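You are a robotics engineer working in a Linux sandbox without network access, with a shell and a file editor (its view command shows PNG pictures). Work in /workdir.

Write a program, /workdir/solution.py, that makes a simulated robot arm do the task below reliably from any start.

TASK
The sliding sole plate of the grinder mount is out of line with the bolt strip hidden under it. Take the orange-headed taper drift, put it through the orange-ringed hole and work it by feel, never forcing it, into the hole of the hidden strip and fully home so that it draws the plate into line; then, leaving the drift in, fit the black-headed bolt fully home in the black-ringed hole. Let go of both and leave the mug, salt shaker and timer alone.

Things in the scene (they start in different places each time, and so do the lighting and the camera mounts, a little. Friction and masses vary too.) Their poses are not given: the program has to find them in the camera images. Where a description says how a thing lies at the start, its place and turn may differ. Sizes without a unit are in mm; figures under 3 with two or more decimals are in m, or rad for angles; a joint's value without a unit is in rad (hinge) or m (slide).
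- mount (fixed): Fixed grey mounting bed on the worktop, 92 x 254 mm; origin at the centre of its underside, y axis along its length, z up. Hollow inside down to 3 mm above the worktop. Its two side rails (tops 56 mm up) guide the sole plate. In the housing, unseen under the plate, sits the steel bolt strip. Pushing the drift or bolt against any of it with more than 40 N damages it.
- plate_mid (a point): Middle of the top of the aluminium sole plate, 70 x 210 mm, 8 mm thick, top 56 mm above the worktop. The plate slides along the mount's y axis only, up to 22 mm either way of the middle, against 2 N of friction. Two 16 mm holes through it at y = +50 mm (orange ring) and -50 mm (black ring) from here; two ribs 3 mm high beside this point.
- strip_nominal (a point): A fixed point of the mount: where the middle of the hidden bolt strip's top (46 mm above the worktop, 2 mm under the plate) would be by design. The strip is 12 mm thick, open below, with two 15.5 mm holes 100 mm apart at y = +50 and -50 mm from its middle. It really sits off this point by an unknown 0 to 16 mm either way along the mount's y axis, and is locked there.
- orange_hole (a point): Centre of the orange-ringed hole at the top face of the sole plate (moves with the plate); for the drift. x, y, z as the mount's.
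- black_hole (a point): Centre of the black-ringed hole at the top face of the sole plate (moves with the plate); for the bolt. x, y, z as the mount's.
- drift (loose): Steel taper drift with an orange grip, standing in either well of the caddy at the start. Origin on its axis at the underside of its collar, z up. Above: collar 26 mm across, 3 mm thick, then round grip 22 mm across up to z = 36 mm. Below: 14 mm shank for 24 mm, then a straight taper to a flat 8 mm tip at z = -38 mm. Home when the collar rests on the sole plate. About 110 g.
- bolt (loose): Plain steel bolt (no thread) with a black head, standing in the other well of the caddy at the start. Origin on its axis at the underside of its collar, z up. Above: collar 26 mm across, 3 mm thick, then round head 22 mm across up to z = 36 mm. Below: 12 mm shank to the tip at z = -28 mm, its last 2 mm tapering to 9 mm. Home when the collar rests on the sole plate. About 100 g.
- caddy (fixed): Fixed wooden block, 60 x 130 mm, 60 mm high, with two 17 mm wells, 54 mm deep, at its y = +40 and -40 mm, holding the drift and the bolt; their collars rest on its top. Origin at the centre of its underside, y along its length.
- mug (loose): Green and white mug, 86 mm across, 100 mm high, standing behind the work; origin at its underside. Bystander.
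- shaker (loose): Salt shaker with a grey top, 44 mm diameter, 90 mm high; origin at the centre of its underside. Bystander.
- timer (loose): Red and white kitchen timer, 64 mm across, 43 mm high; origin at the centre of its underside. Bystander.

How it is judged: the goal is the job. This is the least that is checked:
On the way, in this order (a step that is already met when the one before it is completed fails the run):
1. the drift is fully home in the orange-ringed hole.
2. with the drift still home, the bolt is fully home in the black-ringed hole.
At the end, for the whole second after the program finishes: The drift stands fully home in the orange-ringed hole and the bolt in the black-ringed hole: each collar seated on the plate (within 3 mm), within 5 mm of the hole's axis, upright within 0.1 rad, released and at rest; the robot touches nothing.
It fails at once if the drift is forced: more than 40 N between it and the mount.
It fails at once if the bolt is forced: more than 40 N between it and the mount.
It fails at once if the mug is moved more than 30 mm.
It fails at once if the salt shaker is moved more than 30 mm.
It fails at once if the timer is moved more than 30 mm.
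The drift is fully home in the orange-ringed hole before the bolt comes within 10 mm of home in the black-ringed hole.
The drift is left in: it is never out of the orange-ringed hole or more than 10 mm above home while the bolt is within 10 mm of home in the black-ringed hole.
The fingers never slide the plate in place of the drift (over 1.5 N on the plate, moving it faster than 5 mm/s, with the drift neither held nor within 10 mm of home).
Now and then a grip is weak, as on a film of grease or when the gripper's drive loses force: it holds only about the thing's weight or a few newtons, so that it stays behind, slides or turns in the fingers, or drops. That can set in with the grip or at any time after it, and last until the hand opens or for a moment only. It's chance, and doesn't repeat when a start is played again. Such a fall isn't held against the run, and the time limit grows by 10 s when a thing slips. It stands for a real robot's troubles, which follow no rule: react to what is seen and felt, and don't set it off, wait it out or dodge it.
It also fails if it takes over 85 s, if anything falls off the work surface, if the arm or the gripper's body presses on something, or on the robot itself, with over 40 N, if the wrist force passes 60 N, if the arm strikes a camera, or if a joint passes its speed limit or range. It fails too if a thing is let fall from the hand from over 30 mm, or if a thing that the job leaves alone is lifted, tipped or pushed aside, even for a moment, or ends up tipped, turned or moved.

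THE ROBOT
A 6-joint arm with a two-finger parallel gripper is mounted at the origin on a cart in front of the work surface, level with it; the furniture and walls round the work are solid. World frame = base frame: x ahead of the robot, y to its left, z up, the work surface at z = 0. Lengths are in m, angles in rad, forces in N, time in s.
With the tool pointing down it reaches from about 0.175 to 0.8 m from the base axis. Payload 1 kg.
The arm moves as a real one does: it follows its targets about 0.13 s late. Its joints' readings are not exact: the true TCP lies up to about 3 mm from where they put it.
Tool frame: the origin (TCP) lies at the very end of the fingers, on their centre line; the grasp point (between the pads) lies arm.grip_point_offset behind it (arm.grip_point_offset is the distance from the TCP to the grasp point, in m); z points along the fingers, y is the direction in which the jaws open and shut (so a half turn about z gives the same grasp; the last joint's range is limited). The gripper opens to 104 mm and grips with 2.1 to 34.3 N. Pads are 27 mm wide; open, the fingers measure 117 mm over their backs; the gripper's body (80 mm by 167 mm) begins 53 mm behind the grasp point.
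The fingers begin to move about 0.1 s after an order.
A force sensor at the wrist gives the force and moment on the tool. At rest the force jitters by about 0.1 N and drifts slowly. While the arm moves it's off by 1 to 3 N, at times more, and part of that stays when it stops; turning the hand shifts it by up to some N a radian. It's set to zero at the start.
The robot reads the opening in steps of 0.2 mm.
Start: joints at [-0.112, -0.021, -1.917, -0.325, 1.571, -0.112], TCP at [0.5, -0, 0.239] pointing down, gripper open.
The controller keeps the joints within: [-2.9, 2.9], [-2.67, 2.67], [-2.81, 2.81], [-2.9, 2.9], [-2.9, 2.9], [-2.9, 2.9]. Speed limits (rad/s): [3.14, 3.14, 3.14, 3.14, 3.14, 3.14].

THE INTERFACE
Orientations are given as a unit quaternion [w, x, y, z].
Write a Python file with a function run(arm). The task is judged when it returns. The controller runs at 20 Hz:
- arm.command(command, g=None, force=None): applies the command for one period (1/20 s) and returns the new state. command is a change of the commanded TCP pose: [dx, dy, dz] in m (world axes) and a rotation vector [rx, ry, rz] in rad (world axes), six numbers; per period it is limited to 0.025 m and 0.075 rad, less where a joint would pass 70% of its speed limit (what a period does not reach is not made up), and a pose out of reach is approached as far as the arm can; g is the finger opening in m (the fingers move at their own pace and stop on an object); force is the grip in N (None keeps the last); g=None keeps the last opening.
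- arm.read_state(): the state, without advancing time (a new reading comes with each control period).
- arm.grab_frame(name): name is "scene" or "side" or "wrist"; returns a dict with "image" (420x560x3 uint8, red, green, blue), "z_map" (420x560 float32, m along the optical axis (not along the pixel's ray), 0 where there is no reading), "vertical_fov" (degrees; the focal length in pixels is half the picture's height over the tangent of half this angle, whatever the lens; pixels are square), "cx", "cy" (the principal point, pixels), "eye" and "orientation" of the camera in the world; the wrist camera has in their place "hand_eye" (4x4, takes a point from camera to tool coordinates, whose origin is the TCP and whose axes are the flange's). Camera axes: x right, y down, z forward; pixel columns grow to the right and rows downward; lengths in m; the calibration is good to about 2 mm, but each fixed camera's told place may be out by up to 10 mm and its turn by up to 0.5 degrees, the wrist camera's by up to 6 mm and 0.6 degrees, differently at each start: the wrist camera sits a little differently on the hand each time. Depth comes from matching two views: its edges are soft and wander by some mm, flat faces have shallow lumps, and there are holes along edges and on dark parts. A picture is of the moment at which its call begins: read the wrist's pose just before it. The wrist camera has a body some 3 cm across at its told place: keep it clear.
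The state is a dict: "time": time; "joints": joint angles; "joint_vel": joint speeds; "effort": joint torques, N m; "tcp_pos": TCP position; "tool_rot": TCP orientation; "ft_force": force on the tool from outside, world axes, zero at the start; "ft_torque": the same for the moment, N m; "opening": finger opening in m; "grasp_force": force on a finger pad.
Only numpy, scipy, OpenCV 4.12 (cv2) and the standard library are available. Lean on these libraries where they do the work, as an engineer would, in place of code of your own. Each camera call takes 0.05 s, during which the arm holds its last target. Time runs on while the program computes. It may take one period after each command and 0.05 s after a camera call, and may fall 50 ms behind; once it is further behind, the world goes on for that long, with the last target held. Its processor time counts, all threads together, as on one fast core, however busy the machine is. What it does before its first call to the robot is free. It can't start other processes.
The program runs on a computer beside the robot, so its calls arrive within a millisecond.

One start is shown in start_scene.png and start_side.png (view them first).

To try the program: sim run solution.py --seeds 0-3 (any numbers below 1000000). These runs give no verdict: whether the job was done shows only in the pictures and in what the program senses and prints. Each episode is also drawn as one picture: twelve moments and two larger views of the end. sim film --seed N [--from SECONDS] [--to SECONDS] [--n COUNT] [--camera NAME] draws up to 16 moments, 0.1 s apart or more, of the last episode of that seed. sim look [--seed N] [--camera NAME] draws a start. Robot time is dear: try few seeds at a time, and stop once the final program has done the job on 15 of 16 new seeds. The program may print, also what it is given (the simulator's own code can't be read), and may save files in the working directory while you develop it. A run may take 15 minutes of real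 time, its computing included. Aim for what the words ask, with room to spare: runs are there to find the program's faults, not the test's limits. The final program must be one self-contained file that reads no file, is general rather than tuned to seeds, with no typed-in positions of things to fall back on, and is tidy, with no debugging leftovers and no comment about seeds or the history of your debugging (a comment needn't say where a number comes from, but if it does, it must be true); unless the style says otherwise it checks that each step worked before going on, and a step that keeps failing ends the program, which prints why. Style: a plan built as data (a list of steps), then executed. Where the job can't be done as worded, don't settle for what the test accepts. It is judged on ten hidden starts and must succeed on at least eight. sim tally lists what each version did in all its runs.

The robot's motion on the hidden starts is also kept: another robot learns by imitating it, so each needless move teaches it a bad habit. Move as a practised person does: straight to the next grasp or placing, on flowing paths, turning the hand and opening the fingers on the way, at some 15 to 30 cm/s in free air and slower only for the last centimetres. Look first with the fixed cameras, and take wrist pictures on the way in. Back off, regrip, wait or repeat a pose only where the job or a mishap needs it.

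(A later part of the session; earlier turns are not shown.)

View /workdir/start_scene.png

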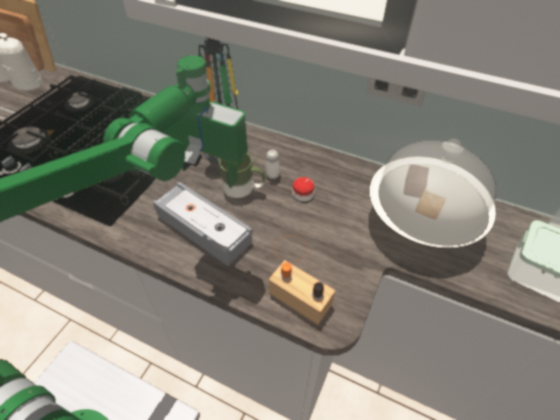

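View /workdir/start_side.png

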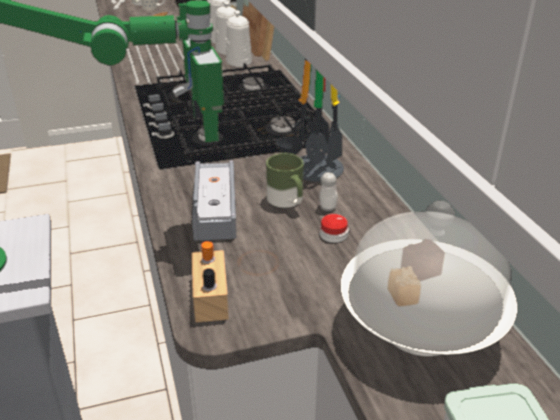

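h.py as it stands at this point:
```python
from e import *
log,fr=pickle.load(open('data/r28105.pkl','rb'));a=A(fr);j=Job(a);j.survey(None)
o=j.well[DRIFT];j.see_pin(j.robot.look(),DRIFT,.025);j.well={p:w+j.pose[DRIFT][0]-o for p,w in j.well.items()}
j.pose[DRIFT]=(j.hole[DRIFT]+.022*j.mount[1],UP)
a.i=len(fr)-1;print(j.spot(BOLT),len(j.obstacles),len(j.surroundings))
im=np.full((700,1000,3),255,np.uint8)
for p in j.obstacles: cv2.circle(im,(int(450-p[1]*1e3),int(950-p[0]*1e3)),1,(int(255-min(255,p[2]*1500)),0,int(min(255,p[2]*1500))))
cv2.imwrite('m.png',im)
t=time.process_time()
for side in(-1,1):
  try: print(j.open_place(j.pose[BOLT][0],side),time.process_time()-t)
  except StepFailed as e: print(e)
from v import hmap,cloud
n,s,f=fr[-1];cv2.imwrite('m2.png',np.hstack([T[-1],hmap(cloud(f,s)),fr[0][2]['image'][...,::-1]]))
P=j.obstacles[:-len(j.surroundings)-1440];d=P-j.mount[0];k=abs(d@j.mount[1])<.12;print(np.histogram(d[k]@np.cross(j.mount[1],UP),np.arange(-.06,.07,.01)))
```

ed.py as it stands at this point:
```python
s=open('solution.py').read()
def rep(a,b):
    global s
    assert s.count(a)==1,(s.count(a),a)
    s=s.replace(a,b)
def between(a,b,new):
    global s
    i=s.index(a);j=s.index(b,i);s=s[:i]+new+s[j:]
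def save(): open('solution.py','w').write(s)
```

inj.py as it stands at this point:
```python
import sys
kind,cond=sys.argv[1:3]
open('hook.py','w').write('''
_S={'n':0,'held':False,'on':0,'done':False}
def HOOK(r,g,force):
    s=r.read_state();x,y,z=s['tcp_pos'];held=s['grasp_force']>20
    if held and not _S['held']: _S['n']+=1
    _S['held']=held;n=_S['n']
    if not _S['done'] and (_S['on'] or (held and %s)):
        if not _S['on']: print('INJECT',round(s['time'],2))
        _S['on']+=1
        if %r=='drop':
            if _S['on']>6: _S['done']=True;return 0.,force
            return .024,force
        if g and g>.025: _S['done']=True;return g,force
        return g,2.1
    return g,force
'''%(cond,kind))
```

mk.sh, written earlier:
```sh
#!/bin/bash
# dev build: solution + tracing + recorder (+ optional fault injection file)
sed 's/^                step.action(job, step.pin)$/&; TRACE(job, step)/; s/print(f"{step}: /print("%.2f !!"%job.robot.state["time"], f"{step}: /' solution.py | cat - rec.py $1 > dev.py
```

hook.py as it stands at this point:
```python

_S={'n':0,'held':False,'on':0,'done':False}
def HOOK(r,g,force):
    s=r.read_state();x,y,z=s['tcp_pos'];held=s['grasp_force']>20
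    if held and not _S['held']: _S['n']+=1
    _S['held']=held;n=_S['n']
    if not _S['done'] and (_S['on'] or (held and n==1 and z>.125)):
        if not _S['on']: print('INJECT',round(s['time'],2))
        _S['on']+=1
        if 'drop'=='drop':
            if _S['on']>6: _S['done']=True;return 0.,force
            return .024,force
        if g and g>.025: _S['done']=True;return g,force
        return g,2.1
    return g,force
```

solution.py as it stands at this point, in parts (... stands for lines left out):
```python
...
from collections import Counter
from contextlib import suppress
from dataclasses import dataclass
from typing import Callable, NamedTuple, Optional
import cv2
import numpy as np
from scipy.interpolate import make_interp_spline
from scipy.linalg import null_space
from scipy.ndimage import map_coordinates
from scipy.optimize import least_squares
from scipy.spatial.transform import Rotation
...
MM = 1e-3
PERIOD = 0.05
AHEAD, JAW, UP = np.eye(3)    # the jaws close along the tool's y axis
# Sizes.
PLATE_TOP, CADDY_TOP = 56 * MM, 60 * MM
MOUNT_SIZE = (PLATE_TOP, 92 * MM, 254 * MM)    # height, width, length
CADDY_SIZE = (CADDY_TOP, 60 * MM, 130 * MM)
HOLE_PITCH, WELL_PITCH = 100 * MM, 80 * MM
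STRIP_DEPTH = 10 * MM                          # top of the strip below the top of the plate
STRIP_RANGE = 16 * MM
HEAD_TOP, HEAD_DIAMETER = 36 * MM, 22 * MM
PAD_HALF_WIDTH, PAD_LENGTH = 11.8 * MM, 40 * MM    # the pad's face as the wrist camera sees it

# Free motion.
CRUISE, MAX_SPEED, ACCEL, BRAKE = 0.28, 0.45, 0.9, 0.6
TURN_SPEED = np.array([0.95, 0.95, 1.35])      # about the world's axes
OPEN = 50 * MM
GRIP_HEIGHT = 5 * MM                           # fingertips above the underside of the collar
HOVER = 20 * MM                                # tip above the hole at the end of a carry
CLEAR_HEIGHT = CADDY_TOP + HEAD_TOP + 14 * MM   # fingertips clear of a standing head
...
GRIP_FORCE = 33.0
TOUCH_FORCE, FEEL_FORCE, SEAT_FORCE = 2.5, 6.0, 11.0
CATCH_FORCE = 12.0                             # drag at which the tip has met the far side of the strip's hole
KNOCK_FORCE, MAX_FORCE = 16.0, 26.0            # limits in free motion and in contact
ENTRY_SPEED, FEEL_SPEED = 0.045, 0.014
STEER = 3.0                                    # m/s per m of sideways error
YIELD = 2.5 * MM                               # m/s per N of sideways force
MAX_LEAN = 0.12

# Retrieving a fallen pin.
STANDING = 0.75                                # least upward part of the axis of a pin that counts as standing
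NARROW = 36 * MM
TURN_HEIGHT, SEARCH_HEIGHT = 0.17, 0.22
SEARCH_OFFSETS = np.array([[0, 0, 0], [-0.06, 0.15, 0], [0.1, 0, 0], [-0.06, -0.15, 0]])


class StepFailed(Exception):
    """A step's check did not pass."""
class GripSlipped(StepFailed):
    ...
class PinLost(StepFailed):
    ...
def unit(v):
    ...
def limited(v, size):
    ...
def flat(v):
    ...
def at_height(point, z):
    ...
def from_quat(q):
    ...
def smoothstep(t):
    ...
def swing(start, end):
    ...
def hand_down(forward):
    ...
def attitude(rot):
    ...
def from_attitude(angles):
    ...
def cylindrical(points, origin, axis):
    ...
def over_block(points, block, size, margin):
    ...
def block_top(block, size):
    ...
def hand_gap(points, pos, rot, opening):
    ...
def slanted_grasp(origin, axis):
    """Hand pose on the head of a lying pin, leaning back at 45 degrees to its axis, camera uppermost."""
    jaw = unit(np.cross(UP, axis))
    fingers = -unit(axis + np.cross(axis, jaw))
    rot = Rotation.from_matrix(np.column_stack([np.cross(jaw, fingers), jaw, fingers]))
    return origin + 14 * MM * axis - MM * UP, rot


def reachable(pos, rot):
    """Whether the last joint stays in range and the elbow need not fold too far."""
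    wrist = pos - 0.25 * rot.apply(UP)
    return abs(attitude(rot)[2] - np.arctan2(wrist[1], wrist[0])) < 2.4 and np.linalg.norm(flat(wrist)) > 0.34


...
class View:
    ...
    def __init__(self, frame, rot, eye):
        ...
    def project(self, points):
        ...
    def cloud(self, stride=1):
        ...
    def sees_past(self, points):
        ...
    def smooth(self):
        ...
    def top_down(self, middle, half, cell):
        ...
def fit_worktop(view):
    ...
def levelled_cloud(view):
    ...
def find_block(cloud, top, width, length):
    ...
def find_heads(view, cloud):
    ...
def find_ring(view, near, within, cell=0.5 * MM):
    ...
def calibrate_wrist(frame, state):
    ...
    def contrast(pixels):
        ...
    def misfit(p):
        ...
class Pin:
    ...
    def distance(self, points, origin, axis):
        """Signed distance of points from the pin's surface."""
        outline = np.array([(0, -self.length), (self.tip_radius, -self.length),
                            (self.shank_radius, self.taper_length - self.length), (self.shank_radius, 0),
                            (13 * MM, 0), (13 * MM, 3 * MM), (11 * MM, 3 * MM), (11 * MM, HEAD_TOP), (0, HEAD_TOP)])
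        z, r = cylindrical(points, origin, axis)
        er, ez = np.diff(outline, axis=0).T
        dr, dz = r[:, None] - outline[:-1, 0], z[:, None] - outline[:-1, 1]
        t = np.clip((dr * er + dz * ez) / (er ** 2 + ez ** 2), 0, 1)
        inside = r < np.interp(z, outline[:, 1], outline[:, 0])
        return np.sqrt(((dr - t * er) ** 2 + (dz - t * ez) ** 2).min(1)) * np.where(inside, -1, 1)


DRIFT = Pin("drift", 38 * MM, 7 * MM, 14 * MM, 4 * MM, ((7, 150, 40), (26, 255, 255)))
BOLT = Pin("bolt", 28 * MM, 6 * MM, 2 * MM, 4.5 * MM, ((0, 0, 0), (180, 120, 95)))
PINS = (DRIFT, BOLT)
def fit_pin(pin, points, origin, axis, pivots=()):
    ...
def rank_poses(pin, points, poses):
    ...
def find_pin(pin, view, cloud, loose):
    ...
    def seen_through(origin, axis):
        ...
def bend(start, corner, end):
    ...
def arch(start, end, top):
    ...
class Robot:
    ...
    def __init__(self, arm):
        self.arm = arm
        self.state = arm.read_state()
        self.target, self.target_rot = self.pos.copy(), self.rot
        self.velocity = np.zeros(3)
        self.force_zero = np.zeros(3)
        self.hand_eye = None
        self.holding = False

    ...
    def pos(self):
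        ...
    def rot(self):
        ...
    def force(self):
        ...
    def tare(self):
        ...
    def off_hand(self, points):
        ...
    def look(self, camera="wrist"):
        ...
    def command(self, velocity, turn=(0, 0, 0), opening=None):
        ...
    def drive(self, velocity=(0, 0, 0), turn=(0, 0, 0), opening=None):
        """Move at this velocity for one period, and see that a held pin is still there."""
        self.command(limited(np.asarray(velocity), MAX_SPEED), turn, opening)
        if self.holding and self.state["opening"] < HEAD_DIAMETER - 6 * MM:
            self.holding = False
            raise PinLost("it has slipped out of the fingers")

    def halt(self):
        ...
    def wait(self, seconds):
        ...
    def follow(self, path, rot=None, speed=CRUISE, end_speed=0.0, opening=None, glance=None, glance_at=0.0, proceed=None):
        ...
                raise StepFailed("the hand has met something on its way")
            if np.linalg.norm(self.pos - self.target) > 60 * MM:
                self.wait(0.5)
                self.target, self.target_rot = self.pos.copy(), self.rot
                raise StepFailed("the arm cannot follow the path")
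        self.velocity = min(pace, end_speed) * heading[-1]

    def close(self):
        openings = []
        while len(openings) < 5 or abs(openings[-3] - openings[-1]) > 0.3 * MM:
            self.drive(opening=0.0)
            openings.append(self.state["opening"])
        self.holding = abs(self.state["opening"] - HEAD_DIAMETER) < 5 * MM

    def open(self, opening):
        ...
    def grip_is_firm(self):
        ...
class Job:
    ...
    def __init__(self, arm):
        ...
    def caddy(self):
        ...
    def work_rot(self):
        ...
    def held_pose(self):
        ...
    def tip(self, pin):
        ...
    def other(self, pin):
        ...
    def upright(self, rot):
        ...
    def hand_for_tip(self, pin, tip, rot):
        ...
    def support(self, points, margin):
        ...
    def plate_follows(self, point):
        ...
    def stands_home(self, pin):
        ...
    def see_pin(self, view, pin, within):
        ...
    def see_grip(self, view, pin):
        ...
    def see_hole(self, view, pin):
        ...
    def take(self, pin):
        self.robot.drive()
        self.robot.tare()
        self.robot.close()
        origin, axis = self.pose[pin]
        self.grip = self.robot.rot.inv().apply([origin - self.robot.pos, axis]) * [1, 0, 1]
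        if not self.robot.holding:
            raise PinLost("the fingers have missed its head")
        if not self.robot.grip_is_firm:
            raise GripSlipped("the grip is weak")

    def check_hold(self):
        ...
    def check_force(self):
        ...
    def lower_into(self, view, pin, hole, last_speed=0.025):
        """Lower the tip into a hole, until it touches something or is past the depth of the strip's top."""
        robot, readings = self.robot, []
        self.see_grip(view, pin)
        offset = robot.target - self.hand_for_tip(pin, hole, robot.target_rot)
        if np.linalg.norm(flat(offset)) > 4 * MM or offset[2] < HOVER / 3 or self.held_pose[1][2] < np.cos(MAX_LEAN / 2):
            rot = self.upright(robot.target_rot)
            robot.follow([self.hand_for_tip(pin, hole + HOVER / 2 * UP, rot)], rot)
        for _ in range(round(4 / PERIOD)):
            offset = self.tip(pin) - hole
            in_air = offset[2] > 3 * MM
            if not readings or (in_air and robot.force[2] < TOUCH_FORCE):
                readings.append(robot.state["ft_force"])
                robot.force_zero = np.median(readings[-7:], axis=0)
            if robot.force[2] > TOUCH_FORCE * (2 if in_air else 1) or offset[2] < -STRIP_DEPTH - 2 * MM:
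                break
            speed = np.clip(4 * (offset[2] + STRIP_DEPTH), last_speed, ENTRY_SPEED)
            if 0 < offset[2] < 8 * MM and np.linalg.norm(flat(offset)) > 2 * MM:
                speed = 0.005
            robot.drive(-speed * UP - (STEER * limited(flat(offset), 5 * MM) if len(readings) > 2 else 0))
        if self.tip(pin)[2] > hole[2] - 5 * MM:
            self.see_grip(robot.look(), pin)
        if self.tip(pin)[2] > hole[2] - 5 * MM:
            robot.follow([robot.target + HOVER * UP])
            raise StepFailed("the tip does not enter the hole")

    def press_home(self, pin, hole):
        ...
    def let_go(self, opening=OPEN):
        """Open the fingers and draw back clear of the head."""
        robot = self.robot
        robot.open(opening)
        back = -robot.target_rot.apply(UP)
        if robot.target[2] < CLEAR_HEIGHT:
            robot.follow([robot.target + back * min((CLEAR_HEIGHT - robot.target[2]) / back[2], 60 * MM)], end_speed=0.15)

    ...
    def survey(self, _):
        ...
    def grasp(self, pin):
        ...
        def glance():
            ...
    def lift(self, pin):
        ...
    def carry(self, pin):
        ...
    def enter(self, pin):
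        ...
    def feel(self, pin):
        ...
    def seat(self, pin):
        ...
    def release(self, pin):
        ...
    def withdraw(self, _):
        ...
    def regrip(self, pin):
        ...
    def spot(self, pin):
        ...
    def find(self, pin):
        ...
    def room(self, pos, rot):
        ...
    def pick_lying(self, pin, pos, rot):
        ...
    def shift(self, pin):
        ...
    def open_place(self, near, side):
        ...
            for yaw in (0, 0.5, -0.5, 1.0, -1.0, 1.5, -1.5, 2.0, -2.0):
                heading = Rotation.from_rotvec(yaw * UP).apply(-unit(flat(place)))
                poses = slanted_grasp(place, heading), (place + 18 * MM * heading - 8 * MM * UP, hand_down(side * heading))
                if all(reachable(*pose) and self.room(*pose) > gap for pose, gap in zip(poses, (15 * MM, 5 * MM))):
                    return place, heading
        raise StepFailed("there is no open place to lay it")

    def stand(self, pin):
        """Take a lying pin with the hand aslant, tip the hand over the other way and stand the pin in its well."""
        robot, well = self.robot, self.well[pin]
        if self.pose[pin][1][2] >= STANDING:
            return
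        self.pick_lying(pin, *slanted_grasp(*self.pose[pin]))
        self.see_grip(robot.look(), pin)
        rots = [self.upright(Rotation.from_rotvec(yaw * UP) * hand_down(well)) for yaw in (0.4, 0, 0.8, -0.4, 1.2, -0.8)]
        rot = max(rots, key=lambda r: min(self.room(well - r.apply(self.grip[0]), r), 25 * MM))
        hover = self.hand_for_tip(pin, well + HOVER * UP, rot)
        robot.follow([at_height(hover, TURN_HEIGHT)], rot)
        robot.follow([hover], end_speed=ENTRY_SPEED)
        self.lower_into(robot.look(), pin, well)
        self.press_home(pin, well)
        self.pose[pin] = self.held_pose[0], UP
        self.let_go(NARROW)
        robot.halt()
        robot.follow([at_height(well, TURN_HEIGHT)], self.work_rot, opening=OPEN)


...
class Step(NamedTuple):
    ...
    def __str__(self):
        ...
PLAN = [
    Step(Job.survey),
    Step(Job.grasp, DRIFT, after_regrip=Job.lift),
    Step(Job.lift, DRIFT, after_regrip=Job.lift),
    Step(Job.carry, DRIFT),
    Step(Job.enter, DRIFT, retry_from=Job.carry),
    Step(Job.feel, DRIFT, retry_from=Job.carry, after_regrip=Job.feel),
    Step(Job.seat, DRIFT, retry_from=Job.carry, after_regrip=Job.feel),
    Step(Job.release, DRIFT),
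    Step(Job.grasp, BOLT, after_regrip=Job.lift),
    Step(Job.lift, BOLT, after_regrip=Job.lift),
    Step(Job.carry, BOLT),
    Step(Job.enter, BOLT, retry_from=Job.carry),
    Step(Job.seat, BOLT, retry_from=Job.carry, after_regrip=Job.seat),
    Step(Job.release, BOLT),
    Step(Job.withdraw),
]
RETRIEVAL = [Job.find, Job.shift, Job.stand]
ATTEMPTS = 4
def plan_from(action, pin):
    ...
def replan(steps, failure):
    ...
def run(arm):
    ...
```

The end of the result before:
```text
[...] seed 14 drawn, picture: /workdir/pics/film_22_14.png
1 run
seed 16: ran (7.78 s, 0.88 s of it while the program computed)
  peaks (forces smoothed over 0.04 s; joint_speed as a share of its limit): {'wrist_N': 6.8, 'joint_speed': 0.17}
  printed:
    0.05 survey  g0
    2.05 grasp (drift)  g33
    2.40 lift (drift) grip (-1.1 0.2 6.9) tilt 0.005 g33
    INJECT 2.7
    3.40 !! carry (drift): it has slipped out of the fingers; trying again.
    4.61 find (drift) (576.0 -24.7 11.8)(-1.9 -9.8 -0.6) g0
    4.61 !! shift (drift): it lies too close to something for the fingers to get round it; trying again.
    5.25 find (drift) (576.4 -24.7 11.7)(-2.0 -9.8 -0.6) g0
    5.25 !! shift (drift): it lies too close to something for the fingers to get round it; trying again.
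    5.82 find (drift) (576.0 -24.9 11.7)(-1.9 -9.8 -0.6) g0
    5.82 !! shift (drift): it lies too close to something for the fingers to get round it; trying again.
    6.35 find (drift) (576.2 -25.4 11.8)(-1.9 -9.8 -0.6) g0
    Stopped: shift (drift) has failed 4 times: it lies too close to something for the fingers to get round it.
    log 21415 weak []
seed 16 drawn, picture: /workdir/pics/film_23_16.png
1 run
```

```bash
cd /workdir; sed -i 's/r28105/r21415/; s/spot(BOLT)/spot(DRIFT)/; /^j.pose\[DRIFT\]=/d' h.py; echo "o,ax=j.pose[DRIFT];print((o-j.mount[0])@np.cross(j.mount[1],UP)*1e3,(o-j.mount[0])@j.mount[1]*1e3,ax@j.mount[1])" >> h.py; python3 h.py
```

View /workdir/m2.png

```text
(array([ 0.58, -0.03,  0.01]), array([-0.19, -0.98, -0.06])) 22670 10392
there is no open place to lay it
there is no open place to lay it
(array([  1, 183, 542, 511, 544, 546, 523, 573, 615, 602, 932,   0]), array([-0.06, -0.05, -0.04, -0.03, -0.02, -0.01,  0.  ,  0.01,  0.02,  0.03,  0.04,  0.05,  0.06]))
61.2600741240158 -94.37258567469888 -0.9925580892935449
```

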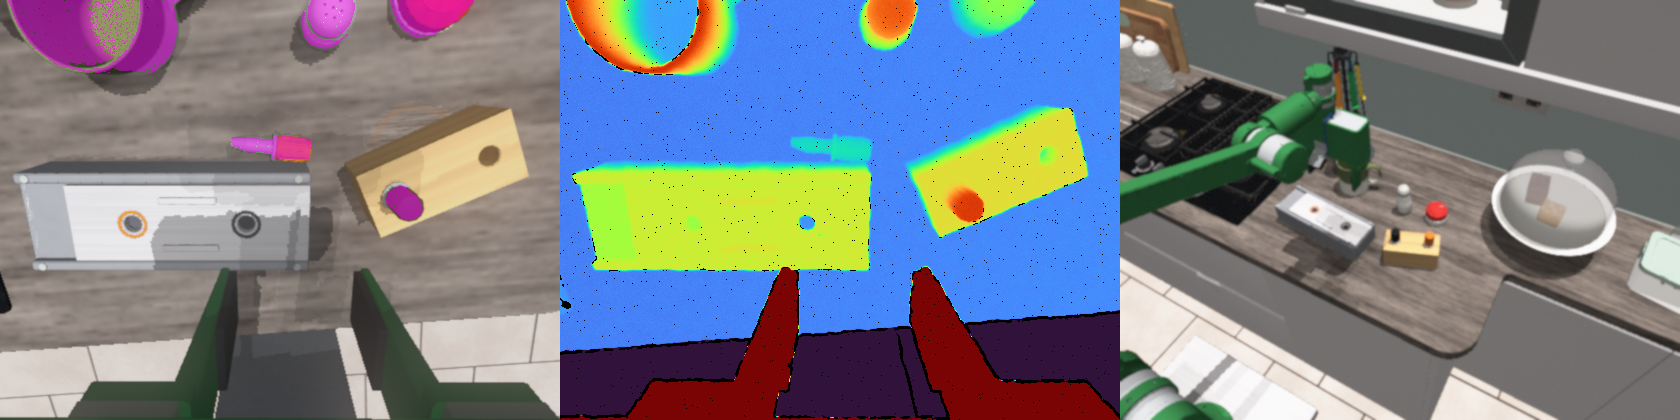

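```bash
cd /workdir; python3 - <<'E'
from ed import *
import ed
rep("        self.holding = False\n\n    @property\n    def pos","        self.holding = None    # width of what is held\n\n    @property\n    def pos")
ed.s=ed.s.replace("self.holding = False","self.holding = None")
rep('self.state["opening"] < HEAD_DIAMETER - 6 * MM','self.state["opening"] < self.holding - 6 * MM')
rep("def close(self):","def close(self, width):")
rep('self.holding = abs(self.state["opening"] - HEAD_DIAMETER) < 5 * MM','self.holding = width if abs(self.state["opening"] - width) < 5 * MM else None')
rep('''        self.holding = None
        for _ in range(16):
            self.drive(opening=opening)
            if self.state["opening"] > min(opening - MM, 32 * MM):''','''        self.holding, enough = None, min(opening - MM, max(self.state["opening"], HEAD_DIAMETER) + 10 * MM)
        for _ in range(16):
            self.drive(opening=opening)
            if self.state["opening"] > enough:''')
between("    def take(","        if not self.robot.holding",'''    def take(self, pin, width=HEAD_DIAMETER):
        self.robot.drive()
        self.robot.tare()
        self.robot.close(width)
        origin, axis = self.pose[pin]
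        self.grip = self.robot.rot.inv().apply([origin - self.robot.pos, axis])
        if width == HEAD_DIAMETER:
            self.grip[:, 1] = 0    # the jaws centre the head
''')
rep("have missed its head","have missed it")
rep("        robot.open(opening)\n        back","        robot.open(max(opening, (robot.holding or 0) + FINGER_PLAY))\n        back")
rep("NARROW = 36 * MM","FINGER_PLAY = 14 * MM\nNARROW = HEAD_DIAMETER + FINGER_PLAY")
between("    def room(","    def stand(",'''    def room(self, pos, rot, width=HEAD_DIAMETER):
        """Gap between the open hand in this pose and what stands higher than its fingertips; 0 if out of reach."""
        if not reachable(pos, rot):
            return 0.0
        points = self.obstacles[self.obstacles[:, 2] > pos[2] + 3 * MM]
        points = points[np.linalg.norm(points - pos, axis=1) < 0.3]
        # The nearest three points may be strays.
        return np.partition(hand_gap(points, pos, rot, width + FINGER_PLAY), 3)[3] if len(points) > 3 else np.inf

    def pick_lying(self, pin, pos, rot, width=HEAD_DIAMETER):
        robot, back = self.robot, -rot.apply(UP)
        robot.follow([pos + 50 * MM * back + 60 * MM * UP], rot, opening=width + FINGER_PLAY)
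        expected = self.pose[pin][0]
        if self.spot(pin) and np.linalg.norm(self.pose[pin][0] - expected) > 10 * MM:
            raise PinLost("it has rolled on")
        pos = pos + self.pose[pin][0] - expected
        robot.follow(bend(robot.target, pos + 50 * MM * back, pos), speed=0.08)
        self.take(pin, width)
        robot.follow([at_height(robot.target, CLEAR_HEIGHT + 20 * MM)])

    def shift(self, pin):
        """If the pin lies where the slanted hand cannot get at it, take it from above and lay it on the plate."""
        robot, (origin, axis) = self.robot, self.pose[pin]
        if axis[2] >= STANDING or (axis[2] > -0.2 and self.room(*slanted_grasp(origin, axis)) > 8 * MM):
            return
        grasp = next((grasp for grasp in grasps_from_above(pin, origin, axis) if self.room(*grasp) > 1.5 * MM), None)
        if grasp is None:
            raise StepFailed("it lies too close to something for the fingers to get round it")
        pos, rot = self.lay_down_pose(pin, *grasp)
        self.pick_lying(pin, *grasp)
        robot.follow([at_height(pos, robot.target[2])], rot)
        robot.follow([pos + 12 * MM * UP], end_speed=0.03)
        robot.tare()
        robot.follow([pos - MM * UP], speed=0.03, proceed=lambda: robot.force[2] < FEEL_FORCE)
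        self.let_go(NARROW)
        robot.halt()
        if not self.spot(pin):
            raise PinLost("it has not stayed where it was laid")

    def lay_down_pose(self, pin, pos, rot, width):
        """For this grasp, a hand pose that lays the pin on an end of the plate with room for the slanted hand."""
        (origin, axis), along = self.pose[pin], self.mount[1]
        for head in (self.hole[BOLT] - 30 * MM * along, self.hole[DRIFT] + 30 * MM * along):
            for yaw in (1.0, -1.0, 0.5, -0.5, 0, 1.5, -1.5, 2.0, -2.0):
                heading = Rotation.from_rotvec(yaw * UP).apply(-unit(flat(head)))
                place = head - HEAD_TOP / 2 * heading + COLLAR_RADIUS * UP
                turn = swing(unit(flat(axis)), heading) * swing(axis, unit(flat(axis)))
                laid = place + turn.apply(pos - origin), turn * rot
                if self.room(*slanted_grasp(place, heading)) > 12 * MM and self.room(*laid, width) > 8 * MM:
                    return laid
        raise StepFailed("there is no open place to lay it")

''')
rep('''def reachable''','''def grasps_from_above(pin, origin, axis):
    """Position, attitude and width of grasps on a lying pin: across its head or, beside a wall, end to end."""
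    for reach in (18 * MM, 26 * MM):
        for side in (-1, 1):
            yield origin + reach * axis - 8 * MM * UP, hand_down(side * axis), HEAD_DIAMETER
    middle, across = origin + (HEAD_TOP - pin.length) / 2 * axis, unit(np.cross(axis, UP))
    for aside in (7 * MM, -7 * MM):
        for side in (-1, 1):
            yield middle + aside * across - 8 * MM * UP, hand_down(side * across), HEAD_TOP + pin.length


def reachable''')
rep("HEAD_TOP, HEAD_DIAMETER = 36 * MM, 22 * MM","HEAD_TOP, HEAD_DIAMETER, COLLAR_RADIUS = 36 * MM, 22 * MM, 13 * MM")
rep("(13 * MM, 0), (13 * MM, 3 * MM), (11 * MM, 3 * MM), (11 * MM, HEAD_TOP), (0, HEAD_TOP)])","(COLLAR_RADIUS, 0), (COLLAR_RADIUS, 3 * MM), (HEAD_DIAMETER / 2, 3 * MM),\n                            (HEAD_DIAMETER / 2, HEAD_TOP), (0, HEAD_TOP)])")
# an early touch may mean that the pin has slid down since the last picture
rep('''        if self.tip(pin)[2] > hole[2] - 5 * MM:
            self.see_grip(robot.look(), pin)
''','''        if self.tip(pin)[2] > hole[2] - STRIP_DEPTH + MM:    # an early touch: the pin may have slid down
            self.see_grip(robot.look(), pin)
''')
save()
E
t(){ python3 inj.py "$2" "$3"; ./mk.sh hook.py; sim run dev.py --seeds $1; }
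t 16 drop "n==1 and z>.125"; t 17 drop "s['time']>11 and y>-.2 and z>.12"
```

```text
seed 16: ran (39.37 s, 0.27 s of it while the program computed)
  peaks (forces smoothed over 0.04 s; joint_speed as a share of its limit): {'wrist_N': 10.7, 'joint_speed': 0.45}
  printed:
    0.05 survey  g0
    2.12 grasp (drift)  g33
    2.48 lift (drift) grip (-1.0 0.3 6.7) tilt 0.003 g33
    INJECT 2.77
    3.48 !! carry (drift): it has slipped out of the fingers; trying again.
    4.58 find (drift) (576.0 -25.5 11.9)(-1.9 -9.8 -0.5) g0
    10.93 shift (drift) (530.2 -19.8 68.4)(-9.0 -4.3 -0.6) g0
    22.91 stand (drift) (559.0 -204.0 59.9)(0.0 0.0 10.0) g0
    24.16 grasp (drift)  g33
    24.51 lift (drift) grip (-1.0 0.1 6.8) tilt 0.001 g33
    26.11 carry (drift) grip (-1.0 0.1 6.8) tilt 0.001 g33
    27.06 enter (drift) tip (0.1 -0.1 -9.9) F(-1.0 -0.2 2.6) st -21.9 g33
    29.46 feel (drift) tip (-0.9 0.1 -11.6) F(-1.1 -7.5 7.6) st 7.1 g33
    31.26 seat (drift) tip (-0.1 0.0 -37.8) F(-3.1 0.1 6.9) st 3.3 g33
    31.86 release (drift) (-0.4 0.1 0.2) g0
    33.96 grasp (bolt)  g33
    34.26 lift (bolt) grip (-1.7 0.3 6.8) tilt 0.014 g33
    35.26 carry (bolt) grip (-1.7 0.3 6.8) tilt 0.014 g33
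    36.31 enter (bolt) tip (0.1 -0.2 -13.1) F(0.3 0.0 -0.3) st 3.3 g33
    36.96 seat (bolt) tip (1.3 -0.4 -27.8) F(-4.1 -0.2 6.0) st 3.3 g33
    37.56 release (bolt) (-0.0 -0.1 0.0) g0
    37.96 withdraw (-0.4 0.9 -0.2) (0.1 -0.2 -0.2) g0
    Done: the drift and the bolt stand home.
    log 21415 weak []
seed 16 drawn, picture: /workdir/pics/film_24_16.png
1 run
seed 17: ran (41.79 s, 1.34 s of it while the program computed)
  peaks (forces smoothed over 0.04 s; joint_speed as a share of its limit): {'wrist_N': 9.36, 'joint_speed': 0.41}
  printed:
    0.05 survey  g0
    2.43 grasp (drift)  g33
    2.78 lift (drift) grip (-0.9 0.1 6.7) tilt 0.008 g33
    4.83 carry (drift) grip (-0.9 0.1 6.7) tilt 0.008 g33
    5.83 enter (drift) tip (0.8 -0.9 -10.1) F(-2.1 -0.4 4.2) st -19.8 g33
    6.53 feel (drift) tip (-0.4 2.6 -11.8) F(2.7 -2.0 1.6) st -13.5 g33
    7.73 seat (drift) tip (0.4 -0.0 -38.0) F(-2.3 -0.5 7.4) st -10.3 g33
    8.33 release (drift) (-0.6 0.0 0.1) g0
    10.78 grasp (bolt)  g33
    11.08 lift (bolt) grip (-1.4 -0.0 7.1) tilt 0.007 g33
    INJECT 11.48
    12.18 !! carry (bolt): it has slipped out of the fingers; trying again.
    13.43 find (bolt) (503.4 -92.1 12.1)(1.2 9.9 -0.6) g0
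    23.07 shift (bolt) (523.1 12.3 68.6)(-5.4 -8.4 -0.6) g0
    34.76 stand (bolt) (486.8 -221.0 59.8)(0.0 0.0 10.0) g0
    36.01 grasp (bolt)  g33
    36.31 lift (bolt) grip (-1.1 0.0 6.7) tilt 0.009 g33
    37.61 carry (bolt) grip (-1.1 0.0 6.7) tilt 0.009 g33
    38.61 enter (bolt) tip (-0.0 0.1 -12.1) F(0.2 -0.0 0.1) st -10.3 g33
    39.36 seat (bolt) tip (1.1 -0.1 -27.9) F(-2.8 0.3 6.5) st -10.3 g33
    39.96 release (bolt) (0.4 0.2 -0.1) g0
    40.36 withdraw (-0.6 0.1 -0.3) (0.2 0.5 -0.1) g0
    Done: the drift and the bolt stand home.
    log 33759 weak []
seed 17 drawn, picture: /workdir/pics/film_25_17.png
1 run
```

```bash
cd /workdir; sed -n '1,/^# -* motion/p' solution.py; awk 'length>122{print FILENAME":"FNR": "length}' solution.py; wc -l solution.py; python3 - <<'E'
import pickle,numpy as np,cv2
log,_=pickle.load(open('data/r33759.pkl','rb'));log=[l for l in log if l[0]['time']<11.4]
t=np.array([s['time'] for s,_ in log]);p=np.array([s['tcp_pos'] for s,_ in log]);v=np.linalg.norm(np.diff(p,axis=0),axis=1)/np.diff(t)
im=np.full((800,1200,3),255,np.uint8)
cv2.polylines(im,[np.c_[400-p[:,1]*2000,500-p[:,2]*2000].astype(np.int32)],False,(0,0,0))
cv2.polylines(im,[np.c_[t[1:]*100,780-v*1000].astype(np.int32)],False,(200,0,0));cv2.imwrite('m.png',im)
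E
```

View /workdir/m.png

```text
"""Draw the grinder mount's sole plate into line with the taper drift, then fit the bolt."""
from collections import Counter
from contextlib import suppress
from dataclasses import dataclass
from typing import Callable, NamedTuple, Optional

import cv2
import numpy as np
from scipy.interpolate import make_interp_spline
from scipy.linalg import null_space
from scipy.ndimage import map_coordinates
from scipy.optimize import least_squares
from scipy.spatial.transform import Rotation

cv2.setNumThreads(1)

MM = 1e-3
PERIOD = 0.05
AHEAD, JAW, UP = np.eye(3)    # the jaws close along the tool's y axis

# Sizes.
PLATE_TOP, CADDY_TOP = 56 * MM, 60 * MM
MOUNT_SIZE = (PLATE_TOP, 92 * MM, 254 * MM)    # height, width, length
CADDY_SIZE = (CADDY_TOP, 60 * MM, 130 * MM)
HOLE_PITCH, WELL_PITCH = 100 * MM, 80 * MM
STRIP_DEPTH = 10 * MM                          # top of the strip below the top of the plate
STRIP_RANGE = 16 * MM
HEAD_TOP, HEAD_DIAMETER, COLLAR_RADIUS = 36 * MM, 22 * MM, 13 * MM
PAD_HALF_WIDTH, PAD_LENGTH = 11.8 * MM, 40 * MM    # the pad's face as the wrist camera sees it

# Free motion.
CRUISE, MAX_SPEED, ACCEL, BRAKE = 0.28, 0.45, 0.9, 0.6
TURN_SPEED = np.array([0.95, 0.95, 1.35])      # about the world's axes
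OPEN = 50 * MM
GRIP_HEIGHT = 5 * MM                           # fingertips above the underside of the collar
HOVER = 20 * MM                                # tip above the hole at the end of a carry
CLEAR_HEIGHT = CADDY_TOP + HEAD_TOP + 14 * MM   # fingertips clear of a standing head

# Contact.
GRIP_FORCE = 33.0
TOUCH_FORCE, FEEL_FORCE, SEAT_FORCE = 2.5, 6.0, 11.0
CATCH_FORCE = 12.0                             # drag at which the tip has met the far side of the strip's hole
KNOCK_FORCE, MAX_FORCE = 16.0, 26.0            # limits in free motion and in contact
ENTRY_SPEED, FEEL_SPEED = 0.045, 0.014
STEER = 3.0                                    # m/s per m of sideways error
YIELD = 2.5 * MM                               # m/s per N of sideways force
MAX_LEAN = 0.12

# Retrieving a fallen pin.
STANDING = 0.75                                # least upward part of the axis of a pin that counts as standing
FINGER_PLAY = 14 * MM
NARROW = HEAD_DIAMETER + FINGER_PLAY
TURN_HEIGHT, SEARCH_HEIGHT = 0.17, 0.22
SEARCH_OFFSETS = np.array([[0, 0, 0], [-0.06, 0.15, 0], [0.1, 0, 0], [-0.06, -0.15, 0]])


class StepFailed(Exception):
    """A step's check did not pass."""


class GripSlipped(StepFailed):
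    """The pin is still between the fingers but needs a fresh grip."""


class PinLost(StepFailed):
    """The drift or the bolt has to be found and taken afresh."""


def unit(v):
    return v / max(np.linalg.norm(v), 1e-12)


def limited(v, size):
    return v * min(1.0, size / max(np.linalg.norm(v), 1e-12))


def flat(v):
    return v * [1.0, 1.0, 0.0]


def at_height(point, z):
    return flat(point) + z * UP


def from_quat(q):
    return Rotation.from_quat(np.roll(q, -1))


def smoothstep(t):
    t = np.clip(t, 0, 1)
    return t * t * (3 - 2 * t)


def swing(start, end):
    """The shortest turn that takes one direction to another."""
    return Rotation.from_quat(np.append(np.cross(start, end), 1 + start @ end))


def hand_down(forward):
    """Hand pointing down, with its camera on the side `forward`."""
    x = unit(flat(forward))
    return Rotation.from_matrix(np.column_stack([x, np.cross(x, UP), -UP]))


def attitude(rot):
    """A hand's tilt from the vertical about x and y, and its yaw. Blending these never winds the wrist right round."""
    tilt = swing(-UP, rot.apply(UP))
    forward = (tilt.inv() * rot).apply(AHEAD)
    return np.append(tilt.as_rotvec()[:2], np.arctan2(forward[1], forward[0]))


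def from_attitude(angles):
    return Rotation.from_rotvec(flat(angles)) * Rotation.from_euler("xz", [np.pi, angles[2]])


def cylindrical(points, origin, axis):
    """Height of points along an axis, and their distance from it."""
    offset = points - origin
    height = offset @ axis
    return height, np.linalg.norm(offset - height[:, None] * axis, axis=1)


def over_block(points, block, size, margin):
    offset, along = points - block[0], block[1]
    return (abs(offset @ np.cross(along, UP)) < size[1] / 2 + margin) & (abs(offset @ along) < size[2] / 2 + margin)


def block_top(block, size):
    """Points spread over the top of a block."""
    u, v = np.mgrid[-0.5:0.5:12j, -0.5:0.5:40j].reshape(2, -1, 1)
    return block[0] + u * size[1] * np.cross(block[1], UP) + v * size[2] * block[1]


def hand_gap(points, pos, rot, opening):
    """Distance of points from boxes round the fingertips, the fingers, the gripper's body and the wrist camera."""
    half = opening / MM / 2
    boxes = np.array([[(-13, half, -20), (13, half + 7, 0)], [(-15, half, -64), (15, half + 18, -20)],
                      [(-40, 0, -220), (40, 84, -64)], [(40, 0, -175), (105, 30, -128)]]) * MM
    local = (points - pos) @ rot.as_matrix()
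    local[:, 1] = abs(local[:, 1])
    return np.min([np.linalg.norm(local - np.clip(local, low, high), axis=1) for low, high in boxes], axis=0)


def slanted_grasp(origin, axis):
    """Hand pose on the head of a lying pin, leaning back at 45 degrees to its axis, camera uppermost."""
    jaw = unit(np.cross(UP, axis))
    fingers = -unit(axis + np.cross(axis, jaw))
    rot = Rotation.from_matrix(np.column_stack([np.cross(jaw, fingers), jaw, fingers]))
    return origin + 14 * MM * axis - MM * UP, rot


def grasps_from_above(pin, origin, axis):
    """Position, attitude and width of grasps on a lying pin: across its head or, beside a wall, end to end."""
    for reach in (18 * MM, 26 * MM):
        for side in (-1, 1):
            yield origin + reach * axis - 8 * MM * UP, hand_down(side * axis), HEAD_DIAMETER
    middle, across = origin + (HEAD_TOP - pin.length) / 2 * axis, unit(np.cross(axis, UP))
    for aside in (7 * MM, -7 * MM):
        for side in (-1, 1):
            yield middle + aside * across - 8 * MM * UP, hand_down(side * across), HEAD_TOP + pin.length


def reachable(pos, rot):
    """Whether the last joint stays in range and the elbow need not fold too far."""
    wrist = pos - 0.25 * rot.apply(UP)
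    return abs(attitude(rot)[2] - np.arctan2(wrist[1], wrist[0])) < 2.4 and np.linalg.norm(flat(wrist)) > 0.34


# ---------------------------------------------------------------- seeing

class View:
    """A colour and depth picture with the pose of its camera."""

    def __init__(self, frame, rot, eye):
        self.image, self.depth = frame["image"], frame["z_map"]
        self.focal = self.depth.shape[0] / 2 / np.tan(np.radians(frame["vertical_fov"]) / 2)
        self.centre = np.array([frame["cx"], frame["cy"]])
        self.rot, self.eye = rot.as_matrix(), np.asarray(eye)

    def project(self, points):
        local = (points - self.eye) @ self.rot
        return local[..., :2] / local[..., 2:] * self.focal + self.centre

    def cloud(self, stride=1):
        """World point of every stride-th pixel, NaN where there is no depth."""
        z = self.depth[::stride, ::stride]
        z = np.where(z > 0, z, np.nan)
        v, u = np.indices(z.shape) * stride
        local = np.dstack([(u - self.centre[0]) / self.focal * z, (v - self.centre[1]) / self.focal * z, z])
        return local @ self.rot.T + self.eye

    def sees_past(self, points):
        """Whether the depth reading lies well beyond each point, so that nothing solid can be there."""
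        reading = map_coordinates(self.depth, self.project(points).T[::-1], order=0)
        return reading > (points - self.eye) @ self.rot[:, 2] + 5 * MM

    def smooth(self):
        """Pixels that are not on a jump in depth."""
        return cv2.morphologyEx(cv2.medianBlur(self.depth, 3), cv2.MORPH_GRADIENT, np.ones((3, 3))) < 0.04 * self.depth

    def top_down(self, middle, half, cell):
        """The level plane round `middle` seen from above: rows along x, columns along y."""
        n = 2 * round(half / cell) + 1
        corners = np.float32([[0, 0], [n - 1, 0], [n - 1, n - 1], [0, n - 1]])
        world = middle + np.c_[(corners[:, ::-1] - n // 2) * cell, np.zeros(4)]
        warp = cv2.getPerspectiveTransform(np.float32(self.project(world)), corners)
        return cv2.warpPerspective(self.image, warp, (n, n), borderMode=cv2.BORDER_REPLICATE)


def fit_worktop(view):
    """Coefficients of z = a x + b y + c for the worktop as this view sees it."""
    points = view.cloud(6).reshape(-1, 3)
    points = points[(abs(points[:, 2]) < 25 * MM) & (np.hypot(points[:, 0], points[:, 1]) < 0.8)]
    terms = np.c_[points[:, :2], np.ones(len(points))]
    return least_squares(lambda c: terms @ c - points[:, 2], [0, 0, np.median(points[:, 2])],
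                         jac=lambda c: terms.copy(), loss="cauchy", f_scale=1.5 * MM).x


def levelled_cloud(view):
    cloud, (a, b, c) = view.cloud(), fit_worktop(view)
    cloud[..., 2] -= a * cloud[..., 0] + b * cloud[..., 1] + c
    return cloud


def find_block(cloud, top, width, length):
    """Middle and long direction of the level face of this height and size, or None."""
    mask = np.uint8((abs(cloud[..., 2] - top + 3 * MM) < 10 * MM) & (np.hypot(cloud[..., 0], cloud[..., 1]) < 0.8))
    solid = cv2.morphologyEx(cv2.morphologyEx(mask, cv2.MORPH_CLOSE, np.ones((3, 3))), cv2.MORPH_OPEN, np.ones((5, 5)))
    count, labels, stats, _ = cv2.connectedComponentsWithStats(solid)
    best, least = None, 60 * MM
    for label in range(1, count):
        if stats[label, cv2.CC_STAT_AREA] < 300:
            continue
        corners = cv2.boxPoints(cv2.minAreaRect(np.float32(cloud[(labels == label) & (mask > 0)][:, :2])))
        short, long = sorted([corners[1] - corners[0], corners[2] - corners[1]], key=np.linalg.norm)
        misfit = abs(np.linalg.norm(short) - width) + abs(np.linalg.norm(long) - length)
        if misfit < least:
            best, least = (np.append(corners.mean(0), top), np.append(unit(long), 0.0)), misfit
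    return best


def find_heads(view, cloud):
    """Origins of the drift and of the bolt standing in the caddy, or None."""
    caddy = find_block(cloud, *CADDY_SIZE)
    if caddy is None:
        return None
    heads = []
    for side in (1, -1):
        well = caddy[0] + side * WELL_PITCH / 2 * caddy[1]
        offset = cloud - well
        on_head = (np.hypot(offset[..., 0], offset[..., 1]) < 28 * MM) & (abs(offset[..., 2] - HEAD_TOP) < 13 * MM)
        if on_head.sum() < 10:
            return None
        red, _, blue = np.median(view.image[on_head], axis=0)
        heads.append((blue - red, at_height(np.median(cloud[on_head], axis=0), CADDY_TOP)))
    heads.sort(key=lambda head: head[0])
    return [head[1] for head in heads] if heads[1][0] - heads[0][0] > 30 else None


def find_ring(view, near, within, cell=0.5 * MM):
    """Centre of the best painted ring on the plate near a point, and whether it is orange; or None."""
    n = round(15.5 * MM / cell)
    radius = np.hypot(*np.mgrid[-n:n + 1, -n:n + 1]) * cell
    paint = np.float32(np.exp(-0.5 * ((radius - 11.5 * MM) / MM) ** 2))
    picture = np.float32(view.top_down(near, within + n * cell, cell))
    # Both paints make a thin dark line in blue; the black-hat of its logarithm keeps the line and drops shadows.
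    lines = cv2.morphologyEx(np.log(picture[..., 2] + 10), cv2.MORPH_BLACKHAT,
                             cv2.getStructuringElement(cv2.MORPH_ELLIPSE, (11, 11)))
    score = cv2.matchTemplate(lines, paint, cv2.TM_CCOEFF_NORMED, mask=np.float32(abs(radius - 12.2 * MM) < 3.3 * MM))
    score = np.where(abs(score) <= 1, score, 0)
    _, best, _, (col, row) = cv2.minMaxLoc(score[1:-1, 1:-1])
    if best < 0.5:
        return None
    row, col = row + 1, col + 1
    peak = [index + (low - high) / (2 * (low - 2 * mid + high)) for index, (low, mid, high)
            in ((row, score[row - 1:row + 2, col]), (col, score[row, col - 1:col + 2]))]
    red, _, blue = picture[row:row + 2 * n + 1, col:col + 2 * n + 1][paint > 0.8].mean(0)
    return near + np.append((np.array(peak) - len(score) // 2) * cell, 0.0), red > 1.25 * blue


def calibrate_wrist(frame, state):
    """Pose of the wrist camera on the hand: its tilt from the worktop, its place from the pads' outlines."""
    hand = from_quat(state["tool_rot"])
    rot, eye = Rotation.from_matrix(frame["hand_eye"][:3, :3]), frame["hand_eye"][:3, 3]
    view = View(frame, hand * rot, state["tcp_pos"] + hand.apply(eye))
    a, b, c = fit_worktop(view)
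    rot = hand.inv() * Rotation.from_rotvec([-b, a, 0]) * hand * rot
    eye = eye - hand.inv().apply(UP) * (a * view.eye[0] + b * view.eye[1] + c)

    # Points on the tip edge and the far edge of each pad's face, with the picture direction out of the pad.
    view = View(frame, rot, eye)
    points, normals = [], []
    for y in np.array([-0.5, 0.5]) * state["opening"]:
        corners = np.array([[PAD_HALF_WIDTH, y, 0], [-PAD_HALF_WIDTH, y, 0], [-PAD_HALF_WIDTH, y, -PAD_LENGTH]])
        for start, end in zip(corners, corners[1:]):
            du, dv = unit(view.project(end) - view.project(start))
            points += list(np.linspace(start, end, 20)[2:-2])
            normals += [np.sign(y) * np.array([-dv, du])] * 16
    points, normals = np.array(points), np.array(normals)
    grey = cv2.GaussianBlur(np.float32(view.image).mean(2), (0, 0), 1.0)

    def contrast(pixels):
        outer, inner = (map_coordinates(grey, np.moveaxis(pixels + s * normals, -1, 0)[::-1], order=1) for s in (1, -1))
        return np.maximum(outer - inner, 0)

    shifts = np.mgrid[-9:9:0.75, -9:9:0.75, -3:4:1.5].reshape(3, -1).T * MM
    shift = shifts[np.sqrt(contrast(view.project(points - shifts[:, None]))).sum(1).argmax()]
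    pixels, across = view.project(points - shift), np.linspace(-4, 4, 33)
    weight = contrast(pixels + across[:, None, None] * normals) ** 4 + 1e-9
    edges = pixels + (across @ weight / weight.sum(0))[:, None] * normals

    def misfit(p):
        trial = View(frame, Rotation.from_rotvec(p[3] * UP) * rot, eye + p[:3])
        return np.append(((trial.project(points) - edges) * normals).sum(1), p[3] / 0.01)

    fit = least_squares(misfit, np.append(shift, 0.0), loss="soft_l1", f_scale=0.5)
    if np.median(abs(fit.fun)) > 1.0:
        raise StepFailed("the wrist camera cannot make out the finger pads")
    return Rotation.from_rotvec(fit.x[3] * UP) * rot, eye + fit.x[:3]


@dataclass(frozen=True)
class Pin:
    name: str
    length: float        # from the underside of the collar to the tip
    shank_radius: float
    taper_length: float
    tip_radius: float
    colour: tuple        # HSV bounds of the head

    def distance(self, points, origin, axis):
        """Signed distance of points from the pin's surface."""
        outline = np.array([(0, -self.length), (self.tip_radius, -self.length),
                            (self.shank_radius, self.taper_length - self.length), (self.shank_radius, 0),
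                            (COLLAR_RADIUS, 0), (COLLAR_RADIUS, 3 * MM), (HEAD_DIAMETER / 2, 3 * MM),
                            (HEAD_DIAMETER / 2, HEAD_TOP), (0, HEAD_TOP)])
        z, r = cylindrical(points, origin, axis)
        er, ez = np.diff(outline, axis=0).T
        dr, dz = r[:, None] - outline[:-1, 0], z[:, None] - outline[:-1, 1]
        t = np.clip((dr * er + dz * ez) / (er ** 2 + ez ** 2), 0, 1)
        inside = r < np.interp(z, outline[:, 1], outline[:, 0])
        return np.sqrt(((dr - t * er) ** 2 + (dz - t * ez) ** 2).min(1)) * np.where(inside, -1, 1)


DRIFT = Pin("drift", 38 * MM, 7 * MM, 14 * MM, 4 * MM, ((7, 150, 40), (26, 255, 255)))
BOLT = Pin("bolt", 28 * MM, 6 * MM, 2 * MM, 4.5 * MM, ((0, 0, 0), (180, 120, 95)))
PINS = (DRIFT, BOLT)


def fit_pin(pin, points, origin, axis, pivots=()):
    """Refine a pin's origin, and its axis by turns about `pivots`. Also gives the share of points that fit."""
    points = points[::len(points) // 400 + 1]
    leans = np.cross(np.reshape(pivots, (-1, 3)), axis)
    fit = least_squares(lambda p: pin.distance(points, origin + p[:3], unit(axis + p[3:] @ leans)) / MM,
                        np.zeros(3 + len(leans)), x_scale=[MM] * 3 + [0.05] * len(leans),
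                        loss="cauchy", f_scale=0.7, ftol=1e-4, max_nfev=25)
    return origin + fit.x[:3], unit(axis + fit.x[3:] @ leans), np.mean(abs(fit.fun) < 1.0)


def rank_poses(pin, points, poses):
    """Poses of a pin, those that fit the points best first."""
    points = points[::len(points) // 120 + 1]
    return sorted(poses, key=lambda pose: np.minimum(abs(pin.distance(points, *pose)), 5 * MM).sum())


def find_pin(pin, view, cloud, loose):
    """Origin and axis of a pin in any attitude among the `loose` pixels, or None."""
    def seen_through(origin, axis):
        return view.sees_past(origin + np.linspace(4 * MM - pin.length, HEAD_TOP - 4 * MM, 16)[:, None] * axis).mean()

    coloured = loose & (cv2.inRange(cv2.cvtColor(view.image, cv2.COLOR_RGB2HSV), *pin.colour) > 0)
    count, labels, stats, _ = cv2.connectedComponentsWithStats(cv2.dilate(np.uint8(coloured), np.ones((3, 3))))
    axes = [UP, *Rotation.from_euler("yz", [(lean, yaw) for lean in (0.4, 1.0, 1.6, 2.2)
                                            for yaw in np.arange(16) * np.pi / 8]).apply(UP)]
    _, things = cv2.connectedComponents(cv2.dilate(np.uint8(loose), np.ones((5, 5))))
    best, most = None, 0.5
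    for label in range(1, count):
        head = cloud[coloured & (labels == label)] if stats[label, cv2.CC_STAT_AREA] > 200 else []
        if len(head) < 120 or not 18 * MM < np.ptp(head, axis=0).max() < 80 * MM:
            continue
        middle = head.mean(0) + 8 * MM * unit(head.mean(0) - view.eye)
        points = cloud[loose & (things == things[labels == label].max())]
        points = points[np.linalg.norm(points - middle, axis=1) < 55 * MM]
        guesses = [(middle - reach * axis, axis) for axis in axes for reach in (10 * MM, 21 * MM)]
        guesses = rank_poses(pin, points, [pose for pose in guesses if seen_through(*pose) < 0.35])[:4]
        crown = head[head[:, 2] > np.percentile(head[:, 2], 90) - 3 * MM].mean(0)
        for origin, axis in [(crown - HEAD_TOP * UP, UP), *guesses]:
            origin, axis, share = fit_pin(pin, points, origin, axis, pivots=null_space([axis]).T)
            score = share - 2 * seen_through(origin, axis)
            if score > most:
                best, most = (origin, axis), score
    return best


# ---------------------------------------------------------------- motion
solution.py:783: 123
solution.py:902: 125
1052 solution.py
```

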